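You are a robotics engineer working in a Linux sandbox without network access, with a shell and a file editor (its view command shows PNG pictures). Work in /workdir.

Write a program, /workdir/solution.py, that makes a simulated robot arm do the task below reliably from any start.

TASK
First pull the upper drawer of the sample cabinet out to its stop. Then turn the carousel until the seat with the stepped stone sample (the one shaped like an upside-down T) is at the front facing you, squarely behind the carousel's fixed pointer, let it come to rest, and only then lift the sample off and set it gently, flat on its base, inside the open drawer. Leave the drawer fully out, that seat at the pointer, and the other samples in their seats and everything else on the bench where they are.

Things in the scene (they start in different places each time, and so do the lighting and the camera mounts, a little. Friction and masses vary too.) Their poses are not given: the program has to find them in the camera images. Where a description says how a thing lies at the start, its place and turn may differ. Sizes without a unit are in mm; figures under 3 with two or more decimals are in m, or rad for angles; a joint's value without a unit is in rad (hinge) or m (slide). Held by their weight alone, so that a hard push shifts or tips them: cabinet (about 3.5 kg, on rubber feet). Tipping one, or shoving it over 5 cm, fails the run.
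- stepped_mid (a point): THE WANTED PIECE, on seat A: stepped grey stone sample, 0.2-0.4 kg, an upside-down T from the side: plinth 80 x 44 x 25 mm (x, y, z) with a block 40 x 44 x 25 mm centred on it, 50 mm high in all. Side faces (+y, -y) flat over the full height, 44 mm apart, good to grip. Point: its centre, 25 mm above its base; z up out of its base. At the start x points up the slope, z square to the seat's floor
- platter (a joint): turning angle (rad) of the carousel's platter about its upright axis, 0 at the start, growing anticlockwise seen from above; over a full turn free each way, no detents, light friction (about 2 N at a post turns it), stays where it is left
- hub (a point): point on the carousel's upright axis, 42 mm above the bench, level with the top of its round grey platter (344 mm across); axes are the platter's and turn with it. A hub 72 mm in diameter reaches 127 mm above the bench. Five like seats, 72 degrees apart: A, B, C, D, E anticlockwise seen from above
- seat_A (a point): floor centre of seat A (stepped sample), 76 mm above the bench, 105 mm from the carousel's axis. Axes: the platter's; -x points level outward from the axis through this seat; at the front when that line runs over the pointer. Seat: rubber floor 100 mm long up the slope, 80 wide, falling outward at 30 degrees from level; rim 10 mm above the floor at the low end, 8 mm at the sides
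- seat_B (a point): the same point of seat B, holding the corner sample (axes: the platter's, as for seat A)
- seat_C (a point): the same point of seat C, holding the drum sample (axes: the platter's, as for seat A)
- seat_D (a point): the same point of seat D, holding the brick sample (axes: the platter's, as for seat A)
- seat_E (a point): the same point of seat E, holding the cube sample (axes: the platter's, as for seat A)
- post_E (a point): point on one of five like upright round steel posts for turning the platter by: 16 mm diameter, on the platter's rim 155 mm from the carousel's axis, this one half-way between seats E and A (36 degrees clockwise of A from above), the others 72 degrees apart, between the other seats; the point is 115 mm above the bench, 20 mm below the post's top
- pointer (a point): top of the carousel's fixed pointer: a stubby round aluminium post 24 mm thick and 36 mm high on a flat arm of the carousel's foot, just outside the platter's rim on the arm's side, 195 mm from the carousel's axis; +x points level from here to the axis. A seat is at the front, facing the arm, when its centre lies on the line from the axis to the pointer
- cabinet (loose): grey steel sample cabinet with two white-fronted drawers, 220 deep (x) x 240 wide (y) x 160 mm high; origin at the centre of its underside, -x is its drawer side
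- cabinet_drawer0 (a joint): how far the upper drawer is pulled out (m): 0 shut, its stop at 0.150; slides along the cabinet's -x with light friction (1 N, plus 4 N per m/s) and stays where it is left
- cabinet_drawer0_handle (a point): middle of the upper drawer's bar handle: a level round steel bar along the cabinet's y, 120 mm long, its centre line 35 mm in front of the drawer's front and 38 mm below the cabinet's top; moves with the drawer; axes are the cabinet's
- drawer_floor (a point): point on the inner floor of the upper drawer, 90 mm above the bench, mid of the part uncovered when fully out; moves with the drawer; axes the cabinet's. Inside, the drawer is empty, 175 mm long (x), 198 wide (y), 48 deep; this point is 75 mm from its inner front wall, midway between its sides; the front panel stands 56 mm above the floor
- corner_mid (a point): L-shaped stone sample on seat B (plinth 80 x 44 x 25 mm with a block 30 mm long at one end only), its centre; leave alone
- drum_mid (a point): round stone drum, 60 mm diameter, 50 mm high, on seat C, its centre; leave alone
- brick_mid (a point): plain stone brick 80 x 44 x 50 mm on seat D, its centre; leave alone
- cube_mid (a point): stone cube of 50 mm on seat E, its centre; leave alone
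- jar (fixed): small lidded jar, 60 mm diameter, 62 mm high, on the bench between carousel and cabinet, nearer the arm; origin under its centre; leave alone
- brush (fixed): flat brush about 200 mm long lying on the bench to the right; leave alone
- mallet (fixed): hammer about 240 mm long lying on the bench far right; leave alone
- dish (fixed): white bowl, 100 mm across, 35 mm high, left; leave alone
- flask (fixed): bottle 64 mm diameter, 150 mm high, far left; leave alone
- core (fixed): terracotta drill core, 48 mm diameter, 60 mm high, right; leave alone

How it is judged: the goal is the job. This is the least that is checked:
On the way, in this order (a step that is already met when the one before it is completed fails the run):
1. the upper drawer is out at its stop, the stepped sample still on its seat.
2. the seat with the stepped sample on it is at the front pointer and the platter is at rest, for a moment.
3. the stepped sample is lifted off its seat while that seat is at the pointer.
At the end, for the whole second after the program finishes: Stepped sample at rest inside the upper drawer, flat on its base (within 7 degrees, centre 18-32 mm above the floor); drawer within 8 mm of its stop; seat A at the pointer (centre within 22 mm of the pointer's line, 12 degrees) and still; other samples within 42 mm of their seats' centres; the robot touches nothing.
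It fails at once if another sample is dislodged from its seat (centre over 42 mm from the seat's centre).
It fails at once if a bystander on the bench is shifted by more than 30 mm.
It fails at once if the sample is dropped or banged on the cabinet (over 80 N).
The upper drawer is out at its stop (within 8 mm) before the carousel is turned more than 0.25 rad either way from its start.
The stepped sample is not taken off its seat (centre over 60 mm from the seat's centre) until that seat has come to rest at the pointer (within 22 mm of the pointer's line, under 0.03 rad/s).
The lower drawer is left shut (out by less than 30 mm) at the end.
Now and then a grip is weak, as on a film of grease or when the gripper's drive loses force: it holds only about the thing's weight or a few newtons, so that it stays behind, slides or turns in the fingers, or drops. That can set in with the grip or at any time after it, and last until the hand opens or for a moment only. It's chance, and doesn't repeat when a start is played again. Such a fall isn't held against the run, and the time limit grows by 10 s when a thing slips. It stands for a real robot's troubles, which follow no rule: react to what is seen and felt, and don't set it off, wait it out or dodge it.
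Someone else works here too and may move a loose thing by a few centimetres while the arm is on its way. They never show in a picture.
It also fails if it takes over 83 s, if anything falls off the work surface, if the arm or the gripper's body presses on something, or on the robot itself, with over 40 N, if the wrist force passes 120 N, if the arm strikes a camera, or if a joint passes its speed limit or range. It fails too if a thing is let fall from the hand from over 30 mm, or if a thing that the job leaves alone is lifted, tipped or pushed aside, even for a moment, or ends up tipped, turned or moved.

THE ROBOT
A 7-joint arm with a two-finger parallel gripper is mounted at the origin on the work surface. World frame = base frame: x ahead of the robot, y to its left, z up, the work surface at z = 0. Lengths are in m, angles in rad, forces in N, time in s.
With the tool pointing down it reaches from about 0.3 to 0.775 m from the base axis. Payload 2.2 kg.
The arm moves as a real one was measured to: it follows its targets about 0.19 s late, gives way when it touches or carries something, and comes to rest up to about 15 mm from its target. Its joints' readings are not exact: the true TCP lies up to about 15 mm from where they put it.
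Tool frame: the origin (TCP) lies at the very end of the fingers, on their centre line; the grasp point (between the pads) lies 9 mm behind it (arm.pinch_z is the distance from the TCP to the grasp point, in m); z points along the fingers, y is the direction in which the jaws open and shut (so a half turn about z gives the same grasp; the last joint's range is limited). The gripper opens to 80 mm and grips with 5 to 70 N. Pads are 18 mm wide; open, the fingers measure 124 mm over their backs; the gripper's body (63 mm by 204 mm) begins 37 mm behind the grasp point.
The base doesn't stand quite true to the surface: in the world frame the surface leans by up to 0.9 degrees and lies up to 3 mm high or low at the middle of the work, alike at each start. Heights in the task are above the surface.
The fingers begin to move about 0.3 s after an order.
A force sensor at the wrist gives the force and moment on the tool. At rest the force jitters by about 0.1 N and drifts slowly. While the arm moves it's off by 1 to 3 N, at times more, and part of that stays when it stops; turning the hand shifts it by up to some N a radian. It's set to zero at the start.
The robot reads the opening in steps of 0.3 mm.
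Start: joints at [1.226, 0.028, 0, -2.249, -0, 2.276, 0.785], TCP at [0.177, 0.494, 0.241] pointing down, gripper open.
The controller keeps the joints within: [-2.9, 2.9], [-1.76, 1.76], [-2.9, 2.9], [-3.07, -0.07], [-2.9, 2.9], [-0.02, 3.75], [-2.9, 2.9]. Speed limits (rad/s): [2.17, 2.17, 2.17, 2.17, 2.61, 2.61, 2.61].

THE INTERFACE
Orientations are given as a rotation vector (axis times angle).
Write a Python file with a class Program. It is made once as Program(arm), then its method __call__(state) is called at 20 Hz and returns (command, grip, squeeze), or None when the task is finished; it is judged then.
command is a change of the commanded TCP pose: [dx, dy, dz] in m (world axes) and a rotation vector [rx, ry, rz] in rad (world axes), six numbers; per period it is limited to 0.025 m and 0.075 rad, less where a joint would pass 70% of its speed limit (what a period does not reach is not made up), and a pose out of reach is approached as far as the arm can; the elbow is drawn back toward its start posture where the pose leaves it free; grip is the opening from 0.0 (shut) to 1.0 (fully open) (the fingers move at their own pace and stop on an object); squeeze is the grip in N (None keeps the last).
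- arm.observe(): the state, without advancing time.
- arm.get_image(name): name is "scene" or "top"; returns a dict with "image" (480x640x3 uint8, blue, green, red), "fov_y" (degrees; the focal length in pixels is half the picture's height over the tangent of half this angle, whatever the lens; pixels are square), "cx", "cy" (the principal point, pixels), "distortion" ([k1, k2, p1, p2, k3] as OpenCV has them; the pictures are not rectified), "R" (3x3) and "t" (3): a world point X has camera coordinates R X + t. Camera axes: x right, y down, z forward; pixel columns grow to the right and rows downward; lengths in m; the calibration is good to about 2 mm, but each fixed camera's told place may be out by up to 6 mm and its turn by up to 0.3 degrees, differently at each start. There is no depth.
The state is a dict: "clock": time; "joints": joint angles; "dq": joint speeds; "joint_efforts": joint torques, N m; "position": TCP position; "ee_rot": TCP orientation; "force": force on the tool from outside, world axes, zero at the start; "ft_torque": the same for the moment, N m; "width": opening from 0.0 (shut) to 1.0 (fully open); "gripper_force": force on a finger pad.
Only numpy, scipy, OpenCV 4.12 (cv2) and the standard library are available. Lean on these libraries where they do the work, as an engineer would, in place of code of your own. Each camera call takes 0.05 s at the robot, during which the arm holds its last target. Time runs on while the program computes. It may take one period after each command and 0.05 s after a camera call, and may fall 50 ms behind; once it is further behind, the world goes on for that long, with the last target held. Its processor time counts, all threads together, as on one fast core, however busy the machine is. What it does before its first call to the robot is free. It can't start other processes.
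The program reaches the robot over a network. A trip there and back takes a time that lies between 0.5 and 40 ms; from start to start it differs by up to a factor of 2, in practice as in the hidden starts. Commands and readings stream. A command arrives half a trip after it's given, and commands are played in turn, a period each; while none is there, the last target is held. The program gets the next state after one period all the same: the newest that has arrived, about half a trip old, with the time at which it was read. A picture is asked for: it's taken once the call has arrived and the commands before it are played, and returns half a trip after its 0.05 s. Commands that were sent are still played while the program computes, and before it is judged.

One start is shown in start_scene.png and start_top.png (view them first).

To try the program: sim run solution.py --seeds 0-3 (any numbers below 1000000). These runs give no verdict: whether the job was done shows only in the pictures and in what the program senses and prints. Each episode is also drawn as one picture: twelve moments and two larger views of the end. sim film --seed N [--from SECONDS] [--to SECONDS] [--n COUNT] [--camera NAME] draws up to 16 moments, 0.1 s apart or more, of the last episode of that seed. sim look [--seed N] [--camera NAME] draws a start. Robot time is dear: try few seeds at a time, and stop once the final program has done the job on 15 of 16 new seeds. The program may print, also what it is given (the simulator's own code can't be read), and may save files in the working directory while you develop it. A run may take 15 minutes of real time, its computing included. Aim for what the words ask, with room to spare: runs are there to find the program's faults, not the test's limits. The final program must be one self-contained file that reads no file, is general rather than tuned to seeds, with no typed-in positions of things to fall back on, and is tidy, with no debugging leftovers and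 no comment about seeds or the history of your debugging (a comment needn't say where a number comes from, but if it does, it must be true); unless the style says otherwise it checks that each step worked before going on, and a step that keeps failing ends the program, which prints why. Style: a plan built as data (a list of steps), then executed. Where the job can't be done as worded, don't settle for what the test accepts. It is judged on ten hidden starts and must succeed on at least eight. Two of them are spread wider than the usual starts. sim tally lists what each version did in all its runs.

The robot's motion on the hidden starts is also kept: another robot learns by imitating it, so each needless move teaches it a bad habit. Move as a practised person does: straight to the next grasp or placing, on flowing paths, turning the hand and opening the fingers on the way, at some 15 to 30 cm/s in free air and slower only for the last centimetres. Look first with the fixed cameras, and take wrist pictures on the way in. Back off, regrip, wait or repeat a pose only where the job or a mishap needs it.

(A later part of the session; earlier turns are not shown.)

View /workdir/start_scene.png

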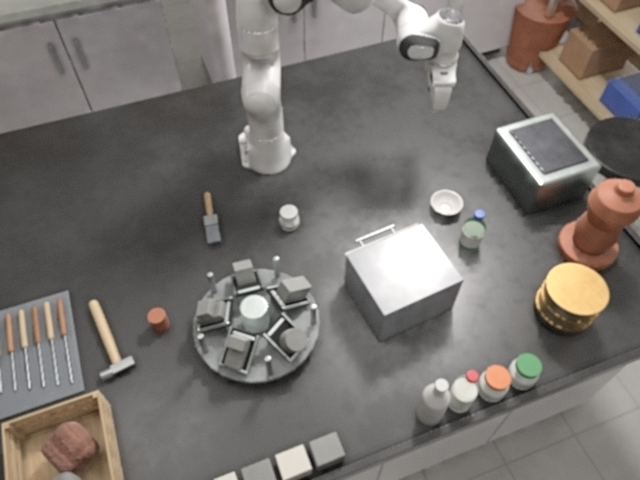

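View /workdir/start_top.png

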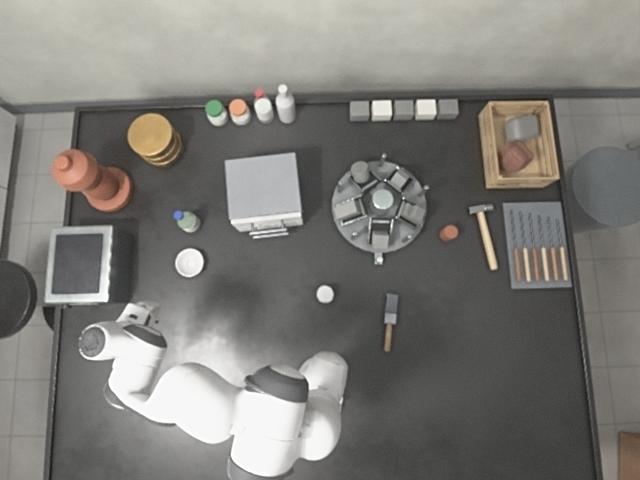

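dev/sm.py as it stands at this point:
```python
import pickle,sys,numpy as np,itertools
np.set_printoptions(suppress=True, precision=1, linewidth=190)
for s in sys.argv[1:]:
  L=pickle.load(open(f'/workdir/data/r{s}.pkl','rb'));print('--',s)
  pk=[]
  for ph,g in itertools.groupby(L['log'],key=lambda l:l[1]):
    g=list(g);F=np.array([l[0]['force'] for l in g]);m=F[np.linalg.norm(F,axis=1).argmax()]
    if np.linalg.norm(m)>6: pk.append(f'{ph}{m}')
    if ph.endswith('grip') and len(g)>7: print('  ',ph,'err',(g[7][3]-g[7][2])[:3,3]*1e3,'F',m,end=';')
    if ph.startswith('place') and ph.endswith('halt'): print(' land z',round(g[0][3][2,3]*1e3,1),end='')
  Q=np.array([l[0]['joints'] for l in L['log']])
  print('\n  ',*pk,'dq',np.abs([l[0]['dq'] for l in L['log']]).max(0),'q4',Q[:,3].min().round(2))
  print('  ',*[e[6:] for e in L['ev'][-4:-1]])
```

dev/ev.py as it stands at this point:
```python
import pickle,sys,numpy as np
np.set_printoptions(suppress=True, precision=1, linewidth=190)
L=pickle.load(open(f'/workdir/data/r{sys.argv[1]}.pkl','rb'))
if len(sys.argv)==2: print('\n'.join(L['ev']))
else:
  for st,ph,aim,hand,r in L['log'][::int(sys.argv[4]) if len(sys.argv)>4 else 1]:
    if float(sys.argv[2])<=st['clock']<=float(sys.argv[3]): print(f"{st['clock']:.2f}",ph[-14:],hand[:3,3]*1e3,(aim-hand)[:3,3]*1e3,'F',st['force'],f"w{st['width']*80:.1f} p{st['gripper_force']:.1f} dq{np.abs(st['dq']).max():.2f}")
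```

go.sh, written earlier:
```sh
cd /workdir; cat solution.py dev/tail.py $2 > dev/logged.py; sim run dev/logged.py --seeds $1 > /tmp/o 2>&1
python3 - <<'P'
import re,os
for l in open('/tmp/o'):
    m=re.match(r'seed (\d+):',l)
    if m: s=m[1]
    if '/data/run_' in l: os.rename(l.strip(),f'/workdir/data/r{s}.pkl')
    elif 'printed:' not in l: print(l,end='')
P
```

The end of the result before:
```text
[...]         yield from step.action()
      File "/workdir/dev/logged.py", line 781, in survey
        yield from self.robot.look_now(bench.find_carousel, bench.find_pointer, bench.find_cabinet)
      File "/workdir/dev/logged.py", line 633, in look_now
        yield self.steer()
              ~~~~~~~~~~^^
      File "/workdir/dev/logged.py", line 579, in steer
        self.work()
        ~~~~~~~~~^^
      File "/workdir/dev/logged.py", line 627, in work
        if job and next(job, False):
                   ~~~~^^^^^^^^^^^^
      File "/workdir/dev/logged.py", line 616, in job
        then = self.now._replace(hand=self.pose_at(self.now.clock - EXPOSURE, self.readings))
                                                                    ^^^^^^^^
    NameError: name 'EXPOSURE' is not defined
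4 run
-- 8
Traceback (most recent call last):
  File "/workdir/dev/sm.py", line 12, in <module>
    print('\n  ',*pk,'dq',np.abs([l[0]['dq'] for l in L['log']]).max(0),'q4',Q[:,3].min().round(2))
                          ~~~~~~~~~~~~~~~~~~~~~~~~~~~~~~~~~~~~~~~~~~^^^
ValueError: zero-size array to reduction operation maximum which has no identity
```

```bash
cd /workdir; sed -i 's/EXPOSURE/PICTURE_AGE/' solution.py; bash dev/go.sh 11; grep -q Traceback /tmp/o || { bash dev/go.sh 8-10; python3 dev/sm.py 8 9 10 11; }
```

```text
seed 11: ran (26.85 s, 0.37 s of it while the program computed)
  peaks (forces smoothed over 0.04 s; joint_speed as a share of its limit): {'wrist_N': 18.37, 'joint_speed': 0.7}
    5.3 s: could not grasp the handle: the fingers closed to 1 mm, not 10
    Done: the sample is in the open drawer and its seat is at the pointer.
seed 11 drawn, picture: /workdir/pics/film_20_11.png
1 run
seed 8: ran (21.37 s, 0.39 s of it while the program computed)
  peaks (forces smoothed over 0.04 s; joint_speed as a share of its limit): {'wrist_N': 12.77, 'joint_speed': 0.67}; upsets: ['cabinet was moved 16 mm at 4.6 s']
    Done: the sample is in the open drawer and its seat is at the pointer.
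seed 9: ran (26.65 s, 0.33 s of it while the program computed)
  peaks (forces smoothed over 0.04 s; joint_speed as a share of its limit): {'wrist_N': 46.35, 'joint_speed': 0.7}; upsets: ['cabinet was moved 22 mm at 3.7 s']
    4.9 s: could not pull the drawer out: the drawer stuck at 2 mm
    Done: the sample is in the open drawer and its seat is at the pointer.
seed 10: ran (23.8 s, 0.32 s of it while the program computed)
  peaks (forces smoothed over 0.04 s; joint_speed as a share of its limit): {'wrist_N': 15.9, 'joint_speed': 0.68}
    Done: the sample is in the open drawer and its seat is at the pointer.
seed 8 drawn, picture: /workdir/pics/film_23_8.png
seed 9 drawn, picture: /workdir/pics/film_23_9.png
seed 10 drawn, picture: /workdir/pics/film_23_10.png
3 run
-- 8
   grasp_handle/grip err [-1.2  6.4 10.3] F [0.8 1.7 4.2];   grasp_post/grip err [-0.2 -0.5  2.7] F [-4.8  0.4  4.1];   grasp_sample/grip err [-0.5 -0.2  3.3] F [-1.1  3.  -0.2]; land z 138.3
   pull_drawer[ 3.7  6.  10.2] pull_drawer/halt[ 8.8  0.8 -3. ] pull_drawer/release[ 8.9  1.2 -2.4] grasp_post/grip[-4.8  0.4  4.1] turn_carousel[-5.4 -1.3  7.7] place_sample/approach[ 0.2  1.6 -6. ] dq [1.  0.8 1.1 0.8 1.6 0.9 1.7] q4 -2.8
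   track_drawer 146.8 [('drawer', 0.76)] 8ms track_platter -0.8 [('platter', 0.72)] 17ms track_sample (array([558.2, -95.9,  93. ,  -2.7]), array([-5.3,  6. ,  0. , -0.5]), array([0., 0., 1.])) [('stepped sample', 0.69)] 12ms
-- 9
   grasp_handle/grip err [-11.6  -2.8  18.4] F [-62.1 -13.   76.6];   grasp_handle/grip err [-4.3 -0.1 10.3] F [1.2 0.4 1.9];   grasp_post/grip err [-4.7 -1.4  2.2] F [-5.9  3.5  9.6];   grasp_sample/grip err [-2.2 -0.4  0.2] F [-4.8  1.   6.3]; land z 132.4
   grasp_handle/grip[-62.1 -13.   76.6] pull_drawer[-32.2  -8.3  32.5] pull_drawer/halt[ 2.7 -1.5 20.4] stand_back/release[ 0.2 -5.7 17.4] stand_back/follow[-0.4 -2.6 13.8] pull_drawer[ 10.    3.3 -11.4] pull_drawer/halt[11.3  2.9 -9.2] pull_drawer/release[12.6  2.8 -9.2] grasp_post/grip[-5.9  3.5  9.6] turn_carousel[  9.2  -5.7 -18.1] turn_carousel/release[  6.3  -4.6 -11.8] grasp_sample/grip[-4.8  1.   6.3] place_sample/approach[-4.9  1.3  5.8] dq [1.4 1.  1.5 0.5 1.8 1.  1.7] q4 -3.01
   track_drawer 150.4 [('drawer', 0.73)] 8ms track_platter 1.4 [('platter', 0.78)] 26ms track_sample (array([464.7, 138.1,  92.8,   4.5]), array([ 0.4, -1. ,  0. , -2.9]), array([0., 0., 1.])) [('stepped sample', 0.66)] 10ms
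-- 10
   grasp_handle/grip err [-2.3 10.7 11.2] F [-5.2  5.9  7.1];   grasp_post/grip err [-0.2 -0.7  3.3] F [ 3.7 -8.5  0.5];   grasp_sample/grip err [-0.6 -0.1  3.1] F [-1.6 -0.5  1.6]; land z 129.2
   grasp_handle/grip[-5.2  5.9  7.1] pull_drawer[-10.7   6.8  10. ] pull_drawer/halt[ 6.5  0.9 -1.3] pull_drawer/release[ 7.6  1.  -2. ] grasp_post/grip[ 3.7 -8.5  0.5] turn_carousel[-5.4 -5.9  8.7] dq [1.1 0.8 1.2 0.6 1.7 0.9 1.6] q4 -2.85
   track_drawer 147.5 [('drawer', 0.77)] 11ms track_platter -0.5 [('platter', 0.7)] 17ms track_sample (array([ 506.6, -292. ,   90. ,    5.3]), array([ 3.6,  1.7,  0. , -0.7]), array([0., 0., 1.])) [('stepped sample', 0.67)] 9ms
-- 11
   grasp_handle/grip err [-9.   4.3 30.5] F [-11.9   4.9  16.8];   grasp_handle/grip err [-6.9  2.1 18.9] F [-12.6   2.5  11.9];   grasp_post/grip err [-0.7  1.1  3.1] F [-2.7 -0.2  3.8];   grasp_sample/grip err [-0.8 -0.2  3. ] F [-1.9 -0.1  1.6]; land z 130.7
   grasp_handle/grip[-11.9   4.9  16.8] stand_back/release[-11.9   2.9  13.8] stand_back/follow[-11.4   4.2  15. ] grasp_handle/grip[-12.6   2.5  11.9] pull_drawer[-9.6  1.8  9.6] pull_drawer/halt[13.   1.2 -5.5] pull_drawer/release[ 13.8  -1.8 -10.3] turn_carousel[-6.  -6.2 10.1] dq [1.3 0.9 1.5 0.6 1.8 0.9 1.6] q4 -3.04
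   track_drawer 147.5 [('drawer', 0.7)] 6ms track_platter -1.3 [('platter', 0.76)] 19ms track_sample (array([ 470.5, -109.7,   92.2,   -5.7]), array([2.5, 4.8, 0. , 0.4]), array([0., 0., 1.])) [('stepped sample', 0.65)] 12ms
```

```bash
cd /workdir; sed -i 's/ dq{np.abs(st\[.dq.\]).max():.2f}")/",st["joints"],"rot",np.degrees(Ro.from_matrix(aim[:3,:3]@hand[:3,:3].T).as_rotvec()))/; 1a from scipy.spatial.transform import Rotation as Ro' dev/ev.py; for s in 11 9; do python3 dev/ev.py $s | sed -n 7,14p; python3 dev/ev.py $s 1.5 5.3 2; done; python3 dev/ev.py 8 | sed -n 7,20p; python3 dev/ev.py 8 3 6 2
```

```text
 0.23 track_hand [-11.5 -10.6  -0.4  -0.3   1.2   0.4] [] 8ms
 0.79 == grasp_handle/approach hand [174.2 490.5 250.6  70.3] F [0.1 0.1 0. ] w 80.0 pad 0.0
 3.08 track_hand [-9.5 -4.1  3.3 -0.3  1.1  0.3] [] 12ms
 3.08 track_cabinet [ 633.  -131.8    2.2   -6.1] [('cabinet', 0.85)] 25ms
 3.66 track_hand [-11.3  -5.    2.3  -0.7   1.3  -0.2] [] 15ms
 3.66 track_cabinet [ 632.9 -131.9    2.2   -6. ] [('cabinet', 0.85)] 28ms
 4.41 == grasp_handle/grip hand [ 472.7 -110.   183.9   82.9] F [-0.1 -0.3  0.7] w 27.9 pad 0.0
 5.26 == stand_back/release hand [ 484.1 -113.4  140.3   82.6] F [-9.1  1.7 11.3] w 0.5 pad 7.3
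1.59 andle/approach [238.4 391.7 241.3] [ 16.1 -70.3   2.1] F [-0.4  0.2 -0.1] w65.1 p0.0 [ 1.1 -0.1 -0.1 -2.4 -0.1  2.3  0.6] rot [ 0.3 -2.4  1.8]
1.69 andle/approach [249.7 364.2 241.3] [ 16.1 -68.4   1. ] F [-0.2  0.5  0.2] w55.3 p0.0 [ 1.1 -0.2 -0.1 -2.5 -0.1  2.3  0.6] rot [ 0.  -2.7  1.9]
1.79 andle/approach [260.2 337.1 241.1] [ 16.9 -66.9   0. ] F [ 0.5 -0.3  0.8] w45.5 p0.0 [ 1.1 -0.2 -0.1 -2.5 -0.1  2.4  0.6] rot [-0.2 -3.   2. ]
1.89 andle/approach [270.8 310.4 240.6] [ 17.7 -65.8  -0.5] F [-0.2 -0.2  0.4] w35.5 p0.0 [ 1.  -0.3 -0.2 -2.6 -0.2  2.4  0.5] rot [-0.4 -3.2  2. ]
1.99 andle/approach [281.6 283.9 239.6] [ 18.1 -64.9  -0.7] F [ 0.1 -0.1 -0.3] w28.9 p0.0 [ 1.  -0.3 -0.2 -2.6 -0.2  2.4  0.5] rot [-0.5 -3.4  2. ]
2.09 andle/approach [292.8 257.6 238.6] [ 18.3 -64.1  -0.8] F [0.1 0.  1.4] w28.2 p0.0 [ 0.9 -0.3 -0.2 -2.7 -0.3  2.4  0.5] rot [-0.6 -3.6  2.1]
2.19 andle/approach [304.  231.3 237.6] [ 18.4 -63.4  -0.9] F [ 0.1 -0.4 -0.6] w27.9 p0.0 [ 0.9 -0.4 -0.2 -2.7 -0.3  2.4  0.4] rot [-0.8 -3.7  2.1]
2.29 andle/approach [315.2 205.  236.7] [ 18.5 -62.7  -1. ] F [ 0.1 -0.9  0.2] w27.9 p0.0 [ 0.8 -0.4 -0.2 -2.8 -0.4  2.4  0.4] rot [-0.9 -3.8  2.1]
2.39 andle/approach [326.3 178.6 235.8] [ 18.7 -61.9  -1.3] F [ 0.9 -0.3  0.1] w27.9 p0.0 [ 0.8 -0.4 -0.2 -2.8 -0.4  2.5  0.3] rot [-1.  -3.8  2.1]
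2.49 andle/approach [337.4 152.3 235. ] [ 18.9 -61.1  -1.6] F [ 0.1 -0.9  0.6] w27.9 p0.0 [ 0.7 -0.4 -0.3 -2.8 -0.5  2.5  0.3] rot [-1.1 -3.7  2. ]
2.59 andle/approach [348.3 125.9 234.3] [ 19.4 -60.4  -2. ] F [-0.6  0.1  0.3] w27.9 p0.0 [ 0.7 -0.5 -0.3 -2.8 -0.5  2.5  0.2] rot [-1.2 -3.6  1.9]
2.69 andle/approach [359.   99.7 233.7] [ 20.  -59.8  -2.4] F [ 0.  -0.1  0.5] w27.9 p0.0 [ 0.6 -0.5 -0.3 -2.8 -0.6  2.6  0.2] rot [-1.3 -3.4  1.8]
2.79 andle/approach [369.3  73.6 233.4] [ 21.  -59.3  -3.3] F [ 1.3 -0.9  0.7] w27.9 p0.0 [ 0.6 -0.5 -0.4 -2.9 -0.6  2.6  0.1] rot [-1.4 -3.1  1.6]
2.96 andle/approach [384.6  30.9 235. ] [ 19.1 -47.3  -6.2] F [ 0.4 -2.   0.7] w27.9 p0.0 [ 0.5 -0.5 -0.4 -2.9 -0.7  2.7  0. ] rot [-1.5 -1.9  1.1]
3.12 andle/approach [394.2   3.3 235.2] [ 26.  -55.1  -9.8] F [-0.1 -0.4  0.4] w27.9 p0.0 [ 0.4 -0.4 -0.5 -2.9 -0.7  2.8 -0. ] rot [-1.8 -1.6  0.9]
3.23 andle/approach [400.3 -10.4 235.2] [ 37.8 -73.3 -20.5] F [-0.7  0.7 -0.2] w27.9 p0.0 [ 0.4 -0.4 -0.5 -2.9 -0.7  2.8 -0.1] rot [-2.  -1.8  1. ]
3.33 andle/approach [410.5 -31.6 234.8] [ 40.4 -68.9 -34.1] F [0.  1.2 0.4] w27.9 p0.0 [ 0.4 -0.4 -0.6 -2.8 -0.7  2.9 -0.2] rot [-2.3 -1.   0.4]
3.42 andle/approach [430.7 -82.5 222.9] [ 29.5 -25.9 -36.9] F [ 0.6 -0.4  1.5] w27.9 p0.0 [ 0.4 -0.3 -0.7 -2.8 -0.7  3.  -0.3] rot [-2.7  0.8 -0. ]
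3.59 andle/approach [ 443.4 -107.1  202.2] [ 25.9  -4.5 -35. ] F [-0.3 -2.7 -0.3] w27.9 p0.0 [ 0.4 -0.2 -0.8 -2.8 -0.5  3.1 -0.5] rot [-1.7  0.3  0. ]
3.76 andle/approach [ 448.9 -107.2  194.2] [ 25.9  -5.7 -39.3] F [-0.   0.1 -0.4] w27.9 p0.0 [ 0.5 -0.1 -0.9 -2.8 -0.4  3.1 -0.6] rot [-1.2 -0.3 -0.1]
3.86 andle/approach [ 454.  -105.   190.4] [ 25.8  -9.4 -46.3] F [ 0.   0.3 -0.3] w27.9 p0.0 [ 0.6 -0.1 -0.9 -2.7 -0.2  3.1 -0.7] rot [-1.1 -0.5 -0. ]
3.96 andle/approach [ 458.5 -104.6  188.9] [ 24.1 -10.5 -51.1] F [ 0.   0.8 -0.1] w27.9 p0.0 [ 0.7 -0.  -0.9 -2.7 -0.1  3.1 -0.8] rot [-1.2 -0.5 -0. ]
4.06 andle/approach [ 462.5 -106.6  189. ] [ 22.3  -9.1 -56.2] F [-0.2  0.1 -0. ] w27.9 p0.0 [ 0.7 -0.  -0.9 -2.7  0.1  3.1 -1. ] rot [-1.3 -0.3 -0.1]
4.16 andle/approach [ 465.9 -109.4  189.3] [ 20.7  -6.8 -60.4] F [-0.2 -0.7 -0.2] w27.9 p0.0 [ 0.7 -0.  -0.8 -2.7  0.3  3.1 -1.1] rot [-1.3 -0.  -0.1]
4.26 andle/approach [ 468.9 -110.1  188.6] [ 19.1  -6.4 -62.8] F [-0.3  0.   0.1] w27.9 p0.0 [ 0.6  0.  -0.8 -2.7  0.5  3.1 -1.3] rot [-1.3  0.3 -0.2]
4.36 andle/approach [ 471.5 -109.9  186.1] [ 17.2  -6.8 -61.9] F [ 0.4 -0.1  0.2] w27.9 p0.0 [ 0.6  0.  -0.7 -2.7  0.6  3.1 -1.4] rot [-1.2  0.6 -0.3]
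4.46 sp_handle/grip [ 473.9 -110.2  181. ] [ 14.9  -6.5 -56.8] F [-0.6  0.1  0.7] w27.9 p0.0 [ 0.5  0.1 -0.6 -2.6  0.8  3.2 -1.5] rot [-1.   0.8 -0.3]
4.56 sp_handle/grip [ 476.1 -110.8  173.1] [ 12.6  -5.9 -48.9] F [-0.6 -0.2  0. ] w27.9 p0.0 [ 0.4  0.1 -0.4 -2.6  1.   3.2 -1.7] rot [-0.7  0.8 -0.4]
4.66 sp_handle/grip [ 477.9 -111.7  163.8] [ 10.9  -5.  -39.6] F [-0.4 -0.1  0.3] w27.9 p0.0 [ 0.3  0.1 -0.3 -2.6  1.1  3.2 -1.8] rot [-0.5  0.6 -0.3]
4.76 sp_handle/grip [ 479.7 -112.4  154.7] [  9.   -4.3 -30.5] F [-0.5  0.3 -0.3] w26.4 p0.0 [ 0.2  0.2 -0.2 -2.5  1.2  3.2 -1.9] rot [-0.3  0.3 -0.3]
4.86 sp_handle/grip [ 482.  -112.8  146.7] [  6.8  -3.9 -22.5] F [-0.3  0.   0.1] w18.1 p0.0 [ 0.1  0.2 -0.2 -2.5  1.2  3.2 -1.9] rot [-0.2  0.2 -0.3]
4.96 sp_handle/grip [ 484.5 -113.3  140.7] [  4.3  -3.4 -16.5] F [ 0.  -0.4 -0.4] w8.3 p0.0 [ 0.1  0.2 -0.1 -2.5  1.3  3.2 -2. ] rot [-0.2  0.1 -0.3]
5.06 sp_handle/grip [ 484.3 -113.3  139.3] [  4.4  -3.5 -15.1] F [-6.9  1.   8. ] w4.3 p14.1 [ 0.   0.2 -0.1 -2.5  1.3  3.2 -2. ] rot [ 0.   0.2 -0.1]
5.16 sp_handle/grip [ 484.  -113.3  140. ] [  4.7  -3.4 -15.8] F [-9.5  1.9 11.8] w1.5 p8.9 [ 0.   0.2 -0.  -2.5  1.3  3.2 -2. ] rot [ 0.3  0.4 -0. ]
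5.26 d_back/release [ 484.1 -113.4  140.3] [0. 0. 0.] F [-9.1  1.7 11.3] w0.5 p7.3 [-0.   0.2  0.  -2.5  1.4  3.2 -2.1] rot [0. 0. 0.]
 0.23 track_hand [1.3 2.2 3.2 0.4 0.7 0.1] [] 8ms
 0.76 == grasp_handle/approach hand [178.7 495.  251.9  70.2] F [-0.1  0.   0.1] w 80.0 pad 0.0
 2.29 track_hand [ 0.7  6.   5.3  0.8  0.8 -0.1] [] 17ms
 2.29 track_cabinet [652.2 172.3   2.8   6.8] [('cabinet', 0.85)] 20ms
 2.92 track_hand [ 0.7  5.7  3.8  0.7  0.8 -0.6] [] 11ms
 2.92 track_cabinet [652.  172.    2.8   7. ] [('cabinet', 0.86)] 19ms
 3.62 == grasp_handle/grip hand [497.2 154.6 151.   99.1] F [-0.3  0.5 -0.2] w 27.9 pad 0.0
 4.28 == pull_drawer hand [487.4 150.9 138.6  99.4] F [-31.   -8.3  29.7] w 6.3 pad 29.2
1.56 andle/approach [264.2 406.  240.5] [ 32.6 -58.6  -0.4] F [ 0.8 -0.9 -0.6] w66.1 p0.0 [ 1.1 -0.1 -0.1 -2.4 -0.1  2.4  0.6] rot [ 0.8 -4.3  5.1]
1.66 andle/approach [282.5 382.9 239.5] [ 31.9 -57.2  -1. ] F [-0.6 -0.7  0.4] w56.1 p0.0 [ 1.1 -0.1 -0.1 -2.5 -0.1  2.4  0.5] rot [ 0.6 -4.7  5.7]
1.76 andle/approach [299.7 360.3 238.3] [ 32.2 -56.4  -1.4] F [ 0.4 -0.8 -0.4] w46.3 p0.0 [ 1.  -0.1 -0.2 -2.5 -0.2  2.4  0.5] rot [ 0.5 -5.1  6.1]
1.86 andle/approach [316.8 338.  236.9] [ 32.7 -55.9  -1.6] F [ 0.  -0.6  0.3] w36.2 p0.0 [ 1.  -0.2 -0.2 -2.5 -0.2  2.5  0.4] rot [ 0.4 -5.3  6.3]
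1.96 andle/approach [334.  315.7 235.4] [ 33.  -55.3  -1.7] F [ 0.5 -0.5 -0.1] w29.2 p0.0 [ 1.  -0.2 -0.2 -2.6 -0.3  2.5  0.4] rot [ 0.3 -5.4  6.4]
2.06 andle/approach [363.  278.1 233.1] [ 21.6 -39.5  -0.9] F [0.1 0.3 0.1] w28.2 p0.0 [ 0.9 -0.2 -0.2 -2.6 -0.3  2.6  0.3] rot [-0.  -3.9  4.7]
2.23 andle/approach [384.9 246.2 230.8] [ 24.3 -37.9  -0.9] F [ 1.2 -1.   0.3] w27.9 p0.0 [ 0.9 -0.2 -0.3 -2.7 -0.4  2.7  0.2] rot [-0.  -4.   4.7]
2.39 andle/approach [395.9 233.3 231.7] [ 38.8 -54.2  -7.5] F [ 0.8 -0.1  0.7] w27.9 p0.0 [ 0.8 -0.2 -0.3 -2.7 -0.4  2.8  0.1] rot [-0.3 -4.7  5.5]
2.49 andle/approach [407.5 218.7 232.8] [ 50.6 -60.6 -21.4] F [-1.3  1.8  0.9] w27.9 p0.0 [ 0.8 -0.2 -0.3 -2.7 -0.4  2.8  0. ] rot [-0.6 -4.7  5.3]
2.59 andle/approach [425.7 195.7 233. ] [ 46.4 -45.8 -35.3] F [-0.3  0.6  0.9] w27.9 p0.0 [ 0.7 -0.2 -0.4 -2.7 -0.4  2.9 -0.1] rot [-1.1 -3.1  3.6]
2.69 andle/approach [456.6 152.1 220.5] [ 25.4  -4.4 -37.8] F [ 0.5 -1.1  1.6] w27.9 p0.0 [ 0.7 -0.2 -0.5 -2.7 -0.4  3.  -0.2] rot [-1.7 -0.9  1.5]
2.86 andle/approach [467.3 139.  202. ] [ 23.   10.7 -37.1] F [ 0.4 -1.4 -0.2] w27.9 p0.0 [ 0.8 -0.1 -0.5 -2.7 -0.2  3.1 -0.5] rot [-1.2 -0.8  0.7]
3.02 andle/approach [470.4 142.2 195.2] [ 24.7   9.  -41.2] F [-0.1  0.5 -0.2] w27.9 p0.0 [ 0.8 -0.  -0.5 -2.7 -0.   3.1 -0.6] rot [-1.  -0.9  0.5]
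3.12 andle/approach [473.4 145.9 191.6] [ 26.3   6.2 -48.1] F [-0.1  0.2  0.1] w27.9 p0.0 [ 0.8 -0.  -0.5 -2.7  0.1  3.1 -0.7] rot [-1.1 -0.9  0.5]
3.23 andle/approach [477.  149.8 188.8] [ 25.5   3.  -51.3] F [-0.1  0.1  0.2] w27.9 p0.0 [ 0.8  0.  -0.5 -2.7  0.3  3.1 -0.8] rot [-1.5 -0.6  0.3]
3.33 andle/approach [481.4 153.5 184.3] [ 23.2  -0.2 -51.6] F [-0.6  0.1  0.8] w27.9 p0.0 [ 0.7  0.1 -0.4 -2.6  0.4  3.1 -1. ] rot [-1.6 -0.1 -0.1]
3.42 andle/approach [486.6 155.6 175.9] [ 19.6  -1.8 -47. ] F [-0.3  0.5  0.3] w27.9 p0.0 [ 0.6  0.1 -0.2 -2.6  0.5  3.2 -1.1] rot [-1.3  0.3 -0.4]
3.52 andle/approach [492.1 155.6 163.9] [ 15.6  -1.4 -37.9] F [-0.4 -0.2  0.2] w27.9 p0.0 [ 0.5  0.1 -0.1 -2.6  0.6  3.2 -1.1] rot [-0.8  0.3 -0.5]
3.62 sp_handle/grip [497.2 154.6 151. ] [ 10.9  -0.3 -26.3] F [-0.3  0.5 -0.2] w27.9 p0.0 [ 0.4  0.2 -0.  -2.6  0.6  3.2 -1.2] rot [-0.4  0.1 -0.4]
3.73 sp_handle/grip [501.2 153.8 141.5] [  7.    0.6 -16.8] F [-62.1 -13.   76.6] w27.2 p80.7 [ 0.4  0.2  0.  -2.6  0.6  3.2 -1.2] rot [-0.3 -0.  -0.1]
3.83 sp_handle/grip [499.2 152.7 144.1] [  8.9   1.6 -19.3] F [-19.3  -6.2  18.6] w27.9 p14.0 [ 0.4  0.2  0.  -2.6  0.6  3.2 -1.2] rot [-0.5  0.4  0.1]
3.92 sp_handle/grip [496.8 151.5 143.5] [ 11.3   2.8 -18.7] F [-17.6  -4.6  18.4] w28.2 p11.2 [ 0.3  0.2  0.1 -2.6  0.6  3.2 -1.2] rot [-0.5  0.2  0.1]
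4.03 sp_handle/grip [495.  151.5 142.3] [ 13.1   2.9 -17.5] F [-28.7  -6.9  27. ] w23.4 p17.8 [ 0.3  0.2  0.1 -2.6  0.6  3.2 -1.2] rot [-0.4 -0.  -0.2]
4.12 sp_handle/grip [491.  151.1 140.2] [ 17.1   3.2 -15.5] F [-32.7  -8.7  28.8] w14.3 p20.1 [ 0.3  0.2  0.1 -2.6  0.6  3.2 -1.2] rot [-0.3 -0.3 -0.5]
4.22 sp_handle/grip [487.4 150.8 138.6] [ 20.7   3.5 -13.8] F [-27.7  -8.   25.7] w6.3 p27.2 [ 0.3  0.2  0.1 -2.6  0.6  3.3 -1.1] rot [-0.  -0.3 -0.7]
4.33 pull_drawer [487.3 151.  138.5] [-5.2 -0.7  0.1] F [-31.4  -8.   31. ] w6.3 p29.6 [ 0.3  0.2  0.1 -2.6  0.6  3.3 -1.1] rot [ 0.   0.3 -0. ]
4.42 pull_drawer [487.2 151.1 138.3] [-17.1  -2.3   0.2] F [-30.4  -7.8  31.3] w6.3 p29.7 [ 0.3  0.2  0.1 -2.6  0.5  3.3 -1.1] rot [-0.   1.4 -0. ]
4.53 pull_drawer [486.9 151.1 138.3] [-35.5  -4.6   0.3] F [-23.6  -6.2  27.5] w6.0 p27.7 [ 0.3  0.2  0.1 -2.6  0.5  3.3 -1.1] rot [-0.5  3.8 -0.1]
4.62 pull_drawer [486.4 151.1 138.1] [-54.8  -7.1   0.5] F [-15.   -5.4  26.3] w6.0 p26.0 [ 0.3  0.2  0.1 -2.6  0.5  3.3 -1.1] rot [-1.5  7.1 -0.1]
4.72 pull_drawer [485.9 151.  138. ] [-74.2  -9.4   0.6] F [-1.3 -0.8 19.7] w5.8 p21.4 [ 0.3  0.2  0.1 -2.6  0.5  3.3 -1.1] rot [-2.4 10.6  0. ]
4.83 ll_drawer/halt [483.9 150.9 137.9] [-45.   -5.9   0.7] F [ 2.7 -1.5 20.4] w5.8 p20.7 [ 0.4  0.2  0.  -2.6  0.5  3.3 -1.1] rot [-0.8  5.2  0.5]
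4.92 d_back/release [477.6 150.3 138.3] [0. 0. 0.] F [ 1.7 -5.3 15.5] w5.3 p18.3 [ 0.5  0.2 -0.1 -2.6  0.5  3.2 -1. ] rot [0. 0. 0.]
5.03 d_back/release [474.3 150.  138.5] [ 3.3  0.3 -0.2] F [ 0.2 -4.8 15.7] w5.3 p18.2 [ 0.5  0.2 -0.1 -2.6  0.5  3.2 -1. ] rot [ 0.   0.1 -0.1]
5.12 d_back/release [474.6 149.9 138.5] [ 3.   0.5 -0.2] F [-0.8 -2.1 15.9] w5.3 p18.6 [ 0.4  0.2 -0.  -2.6  0.5  3.3 -1. ] rot [-0.3  0.2  0.1]
5.22 d_back/release [474.7 149.8 138.5] [ 2.9  0.5 -0.2] F [-0.7 -2.2 15.9] w5.3 p18.7 [ 0.4  0.2 -0.  -2.6  0.5  3.3 -1. ] rot [-0.5  0.2  0.2]
 0.23 track_hand [ 5.9 -0.8 -5.7 -0.3  0.7 -0. ] [] 18ms
 0.82 == grasp_handle/approach hand [180.3 493.9 248.8  70.2] F [0.1 0.  0.1] w 80.0 pad 0.0
 3.24 track_hand [7.2 3.1 5.7 0.3 0.6 0.4] [] 12ms
 3.24 track_cabinet [ 720.2 -121.7    3.    -2.2] [('cabinet', 0.94)] 24ms
 3.83 track_hand [ 5.1  2.5  4.6 -0.   0.6 -0.1] [] 16ms
 3.83 track_cabinet [ 720.2 -121.7    3.    -2.2] [('cabinet', 0.98)] 20ms
 4.58 == grasp_handle/grip hand [ 565.8 -107.3  144.1   86.4] F [ 0.4  0.  -0.4] w 27.9 pad 0.0
 5.17 == pull_drawer hand [ 579.4 -110.4  138.5   87. ] F [-0.8  2.2  5.4] w 9.3 pad 20.1
 6.67 == pull_drawer/halt hand [ 432.  -103.9  139.3   88.2] F [ 8.8  0.8 -3. ] w 8.0 pad 16.7
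 6.72 == pull_drawer/release hand [ 432.  -103.9  139.2   88.2] F [ 8.9  1.2 -2.4] w 8.0 pad 16.9
 6.95 track_cabinet [ 730.  -110.1    3.    -2.6] [('cabinet', 0.93)] 35ms
 6.95 track_drawer 149.3 [('drawer', 0.88)] 7ms
 7.25 == grasp_post/approach hand [ 428.7 -104.8  137.1   88. ] F [0.8 0.4 0.6] w 18.6 pad 0.6
 9.12 track_hand [ 5.7  1.9 -0.4  0.4  0.6 -0.7] [] 15ms
3.02 andle/approach [440.8  33.8 236.6] [ 30.4 -40.9  -7.3] F [-1.  -0.8  0.5] w27.9 p0.0 [ 0.5 -0.4 -0.4 -2.8 -0.5  2.7 -0.1] rot [-2.2 -1.5  1.2]
3.17 andle/approach [457.5   0.3 234.6] [ 33.5 -41.2  -7.1] F [ 0.2 -0.7 -0.3] w27.9 p0.0 [ 0.4 -0.3 -0.5 -2.7 -0.5  2.8 -0.2] rot [-1.7 -1.3  0.9]
3.34 andle/approach [468.6 -14.4 240.6] [ 43.5 -58.7 -19.7] F [ 0.8 -0.3 -0.3] w27.9 p0.0 [ 0.4 -0.3 -0.5 -2.7 -0.5  2.8 -0.3] rot [-1.8 -1.4  0.6]
3.44 andle/approach [479.9 -31.2 242.4] [ 50.9 -65.3 -35. ] F [-0.4  2.3  0.5] w27.9 p0.0 [ 0.4 -0.2 -0.6 -2.7 -0.5  2.9 -0.4] rot [-2.2 -1.2  0.4]
3.54 andle/approach [492.6 -55.3 238.7] [ 49.6 -51.4 -45.3] F [ 0.1 -0.5 -0.7] w27.9 p0.0 [ 0.5 -0.2 -0.6 -2.7 -0.4  2.9 -0.6] rot [-2.8 -0.7  0.2]
3.71 andle/approach [509.4 -82.7 225.5] [ 42.6 -28.8 -49.3] F [ 0.8 -2.3  0. ] w27.9 p0.0 [ 0.5 -0.1 -0.7 -2.6 -0.1  3.  -0.8] rot [-2.7 -0.6  0.1]
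3.88 andle/approach [520.9 -86.9 214.2] [ 38.1 -26.1 -53.5] F [ 0.9 -1.  -0.6] w27.9 p0.0 [ 0.5  0.  -0.7 -2.6  0.1  3.  -1. ] rot [-2.  -0.7 -0.1]
3.98 andle/approach [525.9 -86.9 208.6] [ 38.4 -27.1 -59.3] F [ 0.2  0.7 -0.3] w27.9 p0.0 [ 0.5  0.  -0.7 -2.6  0.2  3.  -1.1] rot [-1.7 -0.6 -0.1]
4.08 andle/approach [531.9 -86.6 202.9] [ 35.9 -28.2 -61.5] F [-0.8  0.6  0.6] w27.9 p0.0 [ 0.5  0.1 -0.6 -2.5  0.4  3.  -1.2] rot [-1.8 -0.1 -0.2]
4.17 andle/approach [539.9 -88.8 194.4] [ 30.4 -26.5 -58.6] F [-0.1  0.3  0.4] w27.9 p0.0 [ 0.4  0.1 -0.5 -2.5  0.5  3.1 -1.3] rot [-1.6  0.4 -0.5]
4.28 andle/approach [547.9 -93.5 181.8] [ 24.5 -22.2 -50.3] F [ 0.4  0.4 -0.4] w27.9 p0.0 [ 0.3  0.2 -0.4 -2.5  0.6  3.1 -1.4] rot [-1.1  0.5 -0.6]
4.38 andle/approach [554.9 -99.1 167.2] [ 19.1 -16.9 -39.2] F [-0.2  0.4 -0.6] w27.9 p0.0 [ 0.2  0.2 -0.3 -2.4  0.7  3.1 -1.4] rot [-0.7  0.2 -0.5]
4.47 andle/approach [ 560.8 -104.   154. ] [ 14.4 -12.3 -28.7] F [-0.3 -0.5 -0.6] w27.9 p0.0 [ 0.1  0.3 -0.2 -2.4  0.7  3.1 -1.5] rot [-0.5 -0.1 -0.4]
4.58 sp_handle/grip [ 565.8 -107.3  144.1] [  9.5  -9.  -19.1] F [ 0.4  0.  -0.4] w27.9 p0.0 [ 0.1  0.3 -0.2 -2.4  0.7  3.1 -1.5] rot [-0.3 -0.3 -0.2]
4.67 sp_handle/grip [ 569.6 -109.   138. ] [  5.7  -7.3 -13. ] F [ 0.6  0.3 -0.2] w27.9 p0.0 [ 0.   0.3 -0.1 -2.4  0.7  3.1 -1.5] rot [-0.3 -0.2 -0. ]
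4.78 sp_handle/grip [ 572.5 -109.7  136.2] [  2.8  -6.6 -11.2] F [ 0.6  0.3 -0.2] w27.9 p0.0 [ 0.   0.3 -0.1 -2.4  0.7  3.2 -1.5] rot [-0.4  0.1  0.2]
4.88 sp_handle/grip [ 573.8 -109.7  135.7] [  1.5  -6.6 -10.7] F [0.3 0.4 0. ] w27.9 p0.0 [ 0.   0.4 -0.1 -2.4  0.7  3.2 -1.5] rot [-0.6  0.3  0.2]
4.97 sp_handle/grip [ 575.3 -110.   135.9] [  0.1  -6.2 -10.9] F [0.9 1.1 2.8] w22.6 p1.4 [-0.   0.4 -0.1 -2.4  0.7  3.2 -1.5] rot [-0.4  0.5 -0.1]
5.08 sp_handle/grip [ 577.9 -110.3  137.8] [ -2.6  -6.  -12.7] F [0.8 1.7 4.2] w13.3 p1.8 [-0.   0.4 -0.1 -2.3  0.7  3.2 -1.5] rot [-0.2  0.9 -0.5]
5.17 pull_drawer [ 579.4 -110.4  138.5] [-1.7  0.1  0. ] F [-0.8  2.2  5.4] w9.3 p20.1 [-0.   0.4 -0.1 -2.3  0.6  3.2 -1.5] rot [-0.  0. -0.]
5.28 pull_drawer [ 580.2 -110.5  138.4] [-11.3   0.5   0.1] F [-0.7  3.1  6.2] w9.3 p20.2 [-0.1  0.4 -0.  -2.3  0.6  3.2 -1.5] rot [-0.   0.3 -0.2]
5.38 pull_drawer [ 581.  -110.5  138.4] [-27.8   1.1   0.1] F [-0.5  2.7  6.1] w9.3 p20.2 [-0.1  0.4 -0.  -2.3  0.6  3.2 -1.5] rot [ 0.   1.5 -0.2]
5.47 pull_drawer [ 580.5 -110.5  138.1] [-47.3   1.8   0.3] F [2.3 3.7 9. ] w9.3 p20.3 [-0.1  0.4 -0.  -2.4  0.6  3.2 -1.5] rot [ 0.3  3.8 -0.1]
5.58 pull_drawer [ 575.9 -110.2  138. ] [-62.7   2.3   0.5] F [ 3.1  3.3 10.1] w9.3 p20.4 [-0.1  0.3 -0.  -2.4  0.6  3.2 -1.4] rot [ 0.8  6.3 -0. ]
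5.67 pull_drawer [ 563.5 -109.7  138. ] [-69.4   2.5   0.5] F [ 2.5  5.7 10.1] w9.3 p20.5 [-0.1  0.3 -0.  -2.4  0.6  3.2 -1.4] rot [ 1.4  8.  -0.1]
5.78 pull_drawer [ 544.2 -108.8  138.1] [-65.5   2.2   0.4] F [ 3.4  6.  10.1] w9.3 p20.5 [-0.   0.3 -0.1 -2.5  0.5  3.2 -1.4] rot [ 1.8  8.  -0.2]
5.88 pull_drawer [ 521.2 -108.   138.4] [-54.7   1.8   0.1] F [2.  5.8 7.7] w9.1 p20.3 [ 0.   0.2 -0.2 -2.5  0.4  3.1 -1.3] rot [ 1.9  6.6 -0.4]
5.97 pull_drawer [ 498.4 -107.   138.6] [-41.5   1.2  -0.1] F [2.5 4.5 6.6] w8.8 p20.1 [ 0.1  0.2 -0.2 -2.6  0.4  3.1 -1.3] rot [ 1.7  5.  -0.5]
```

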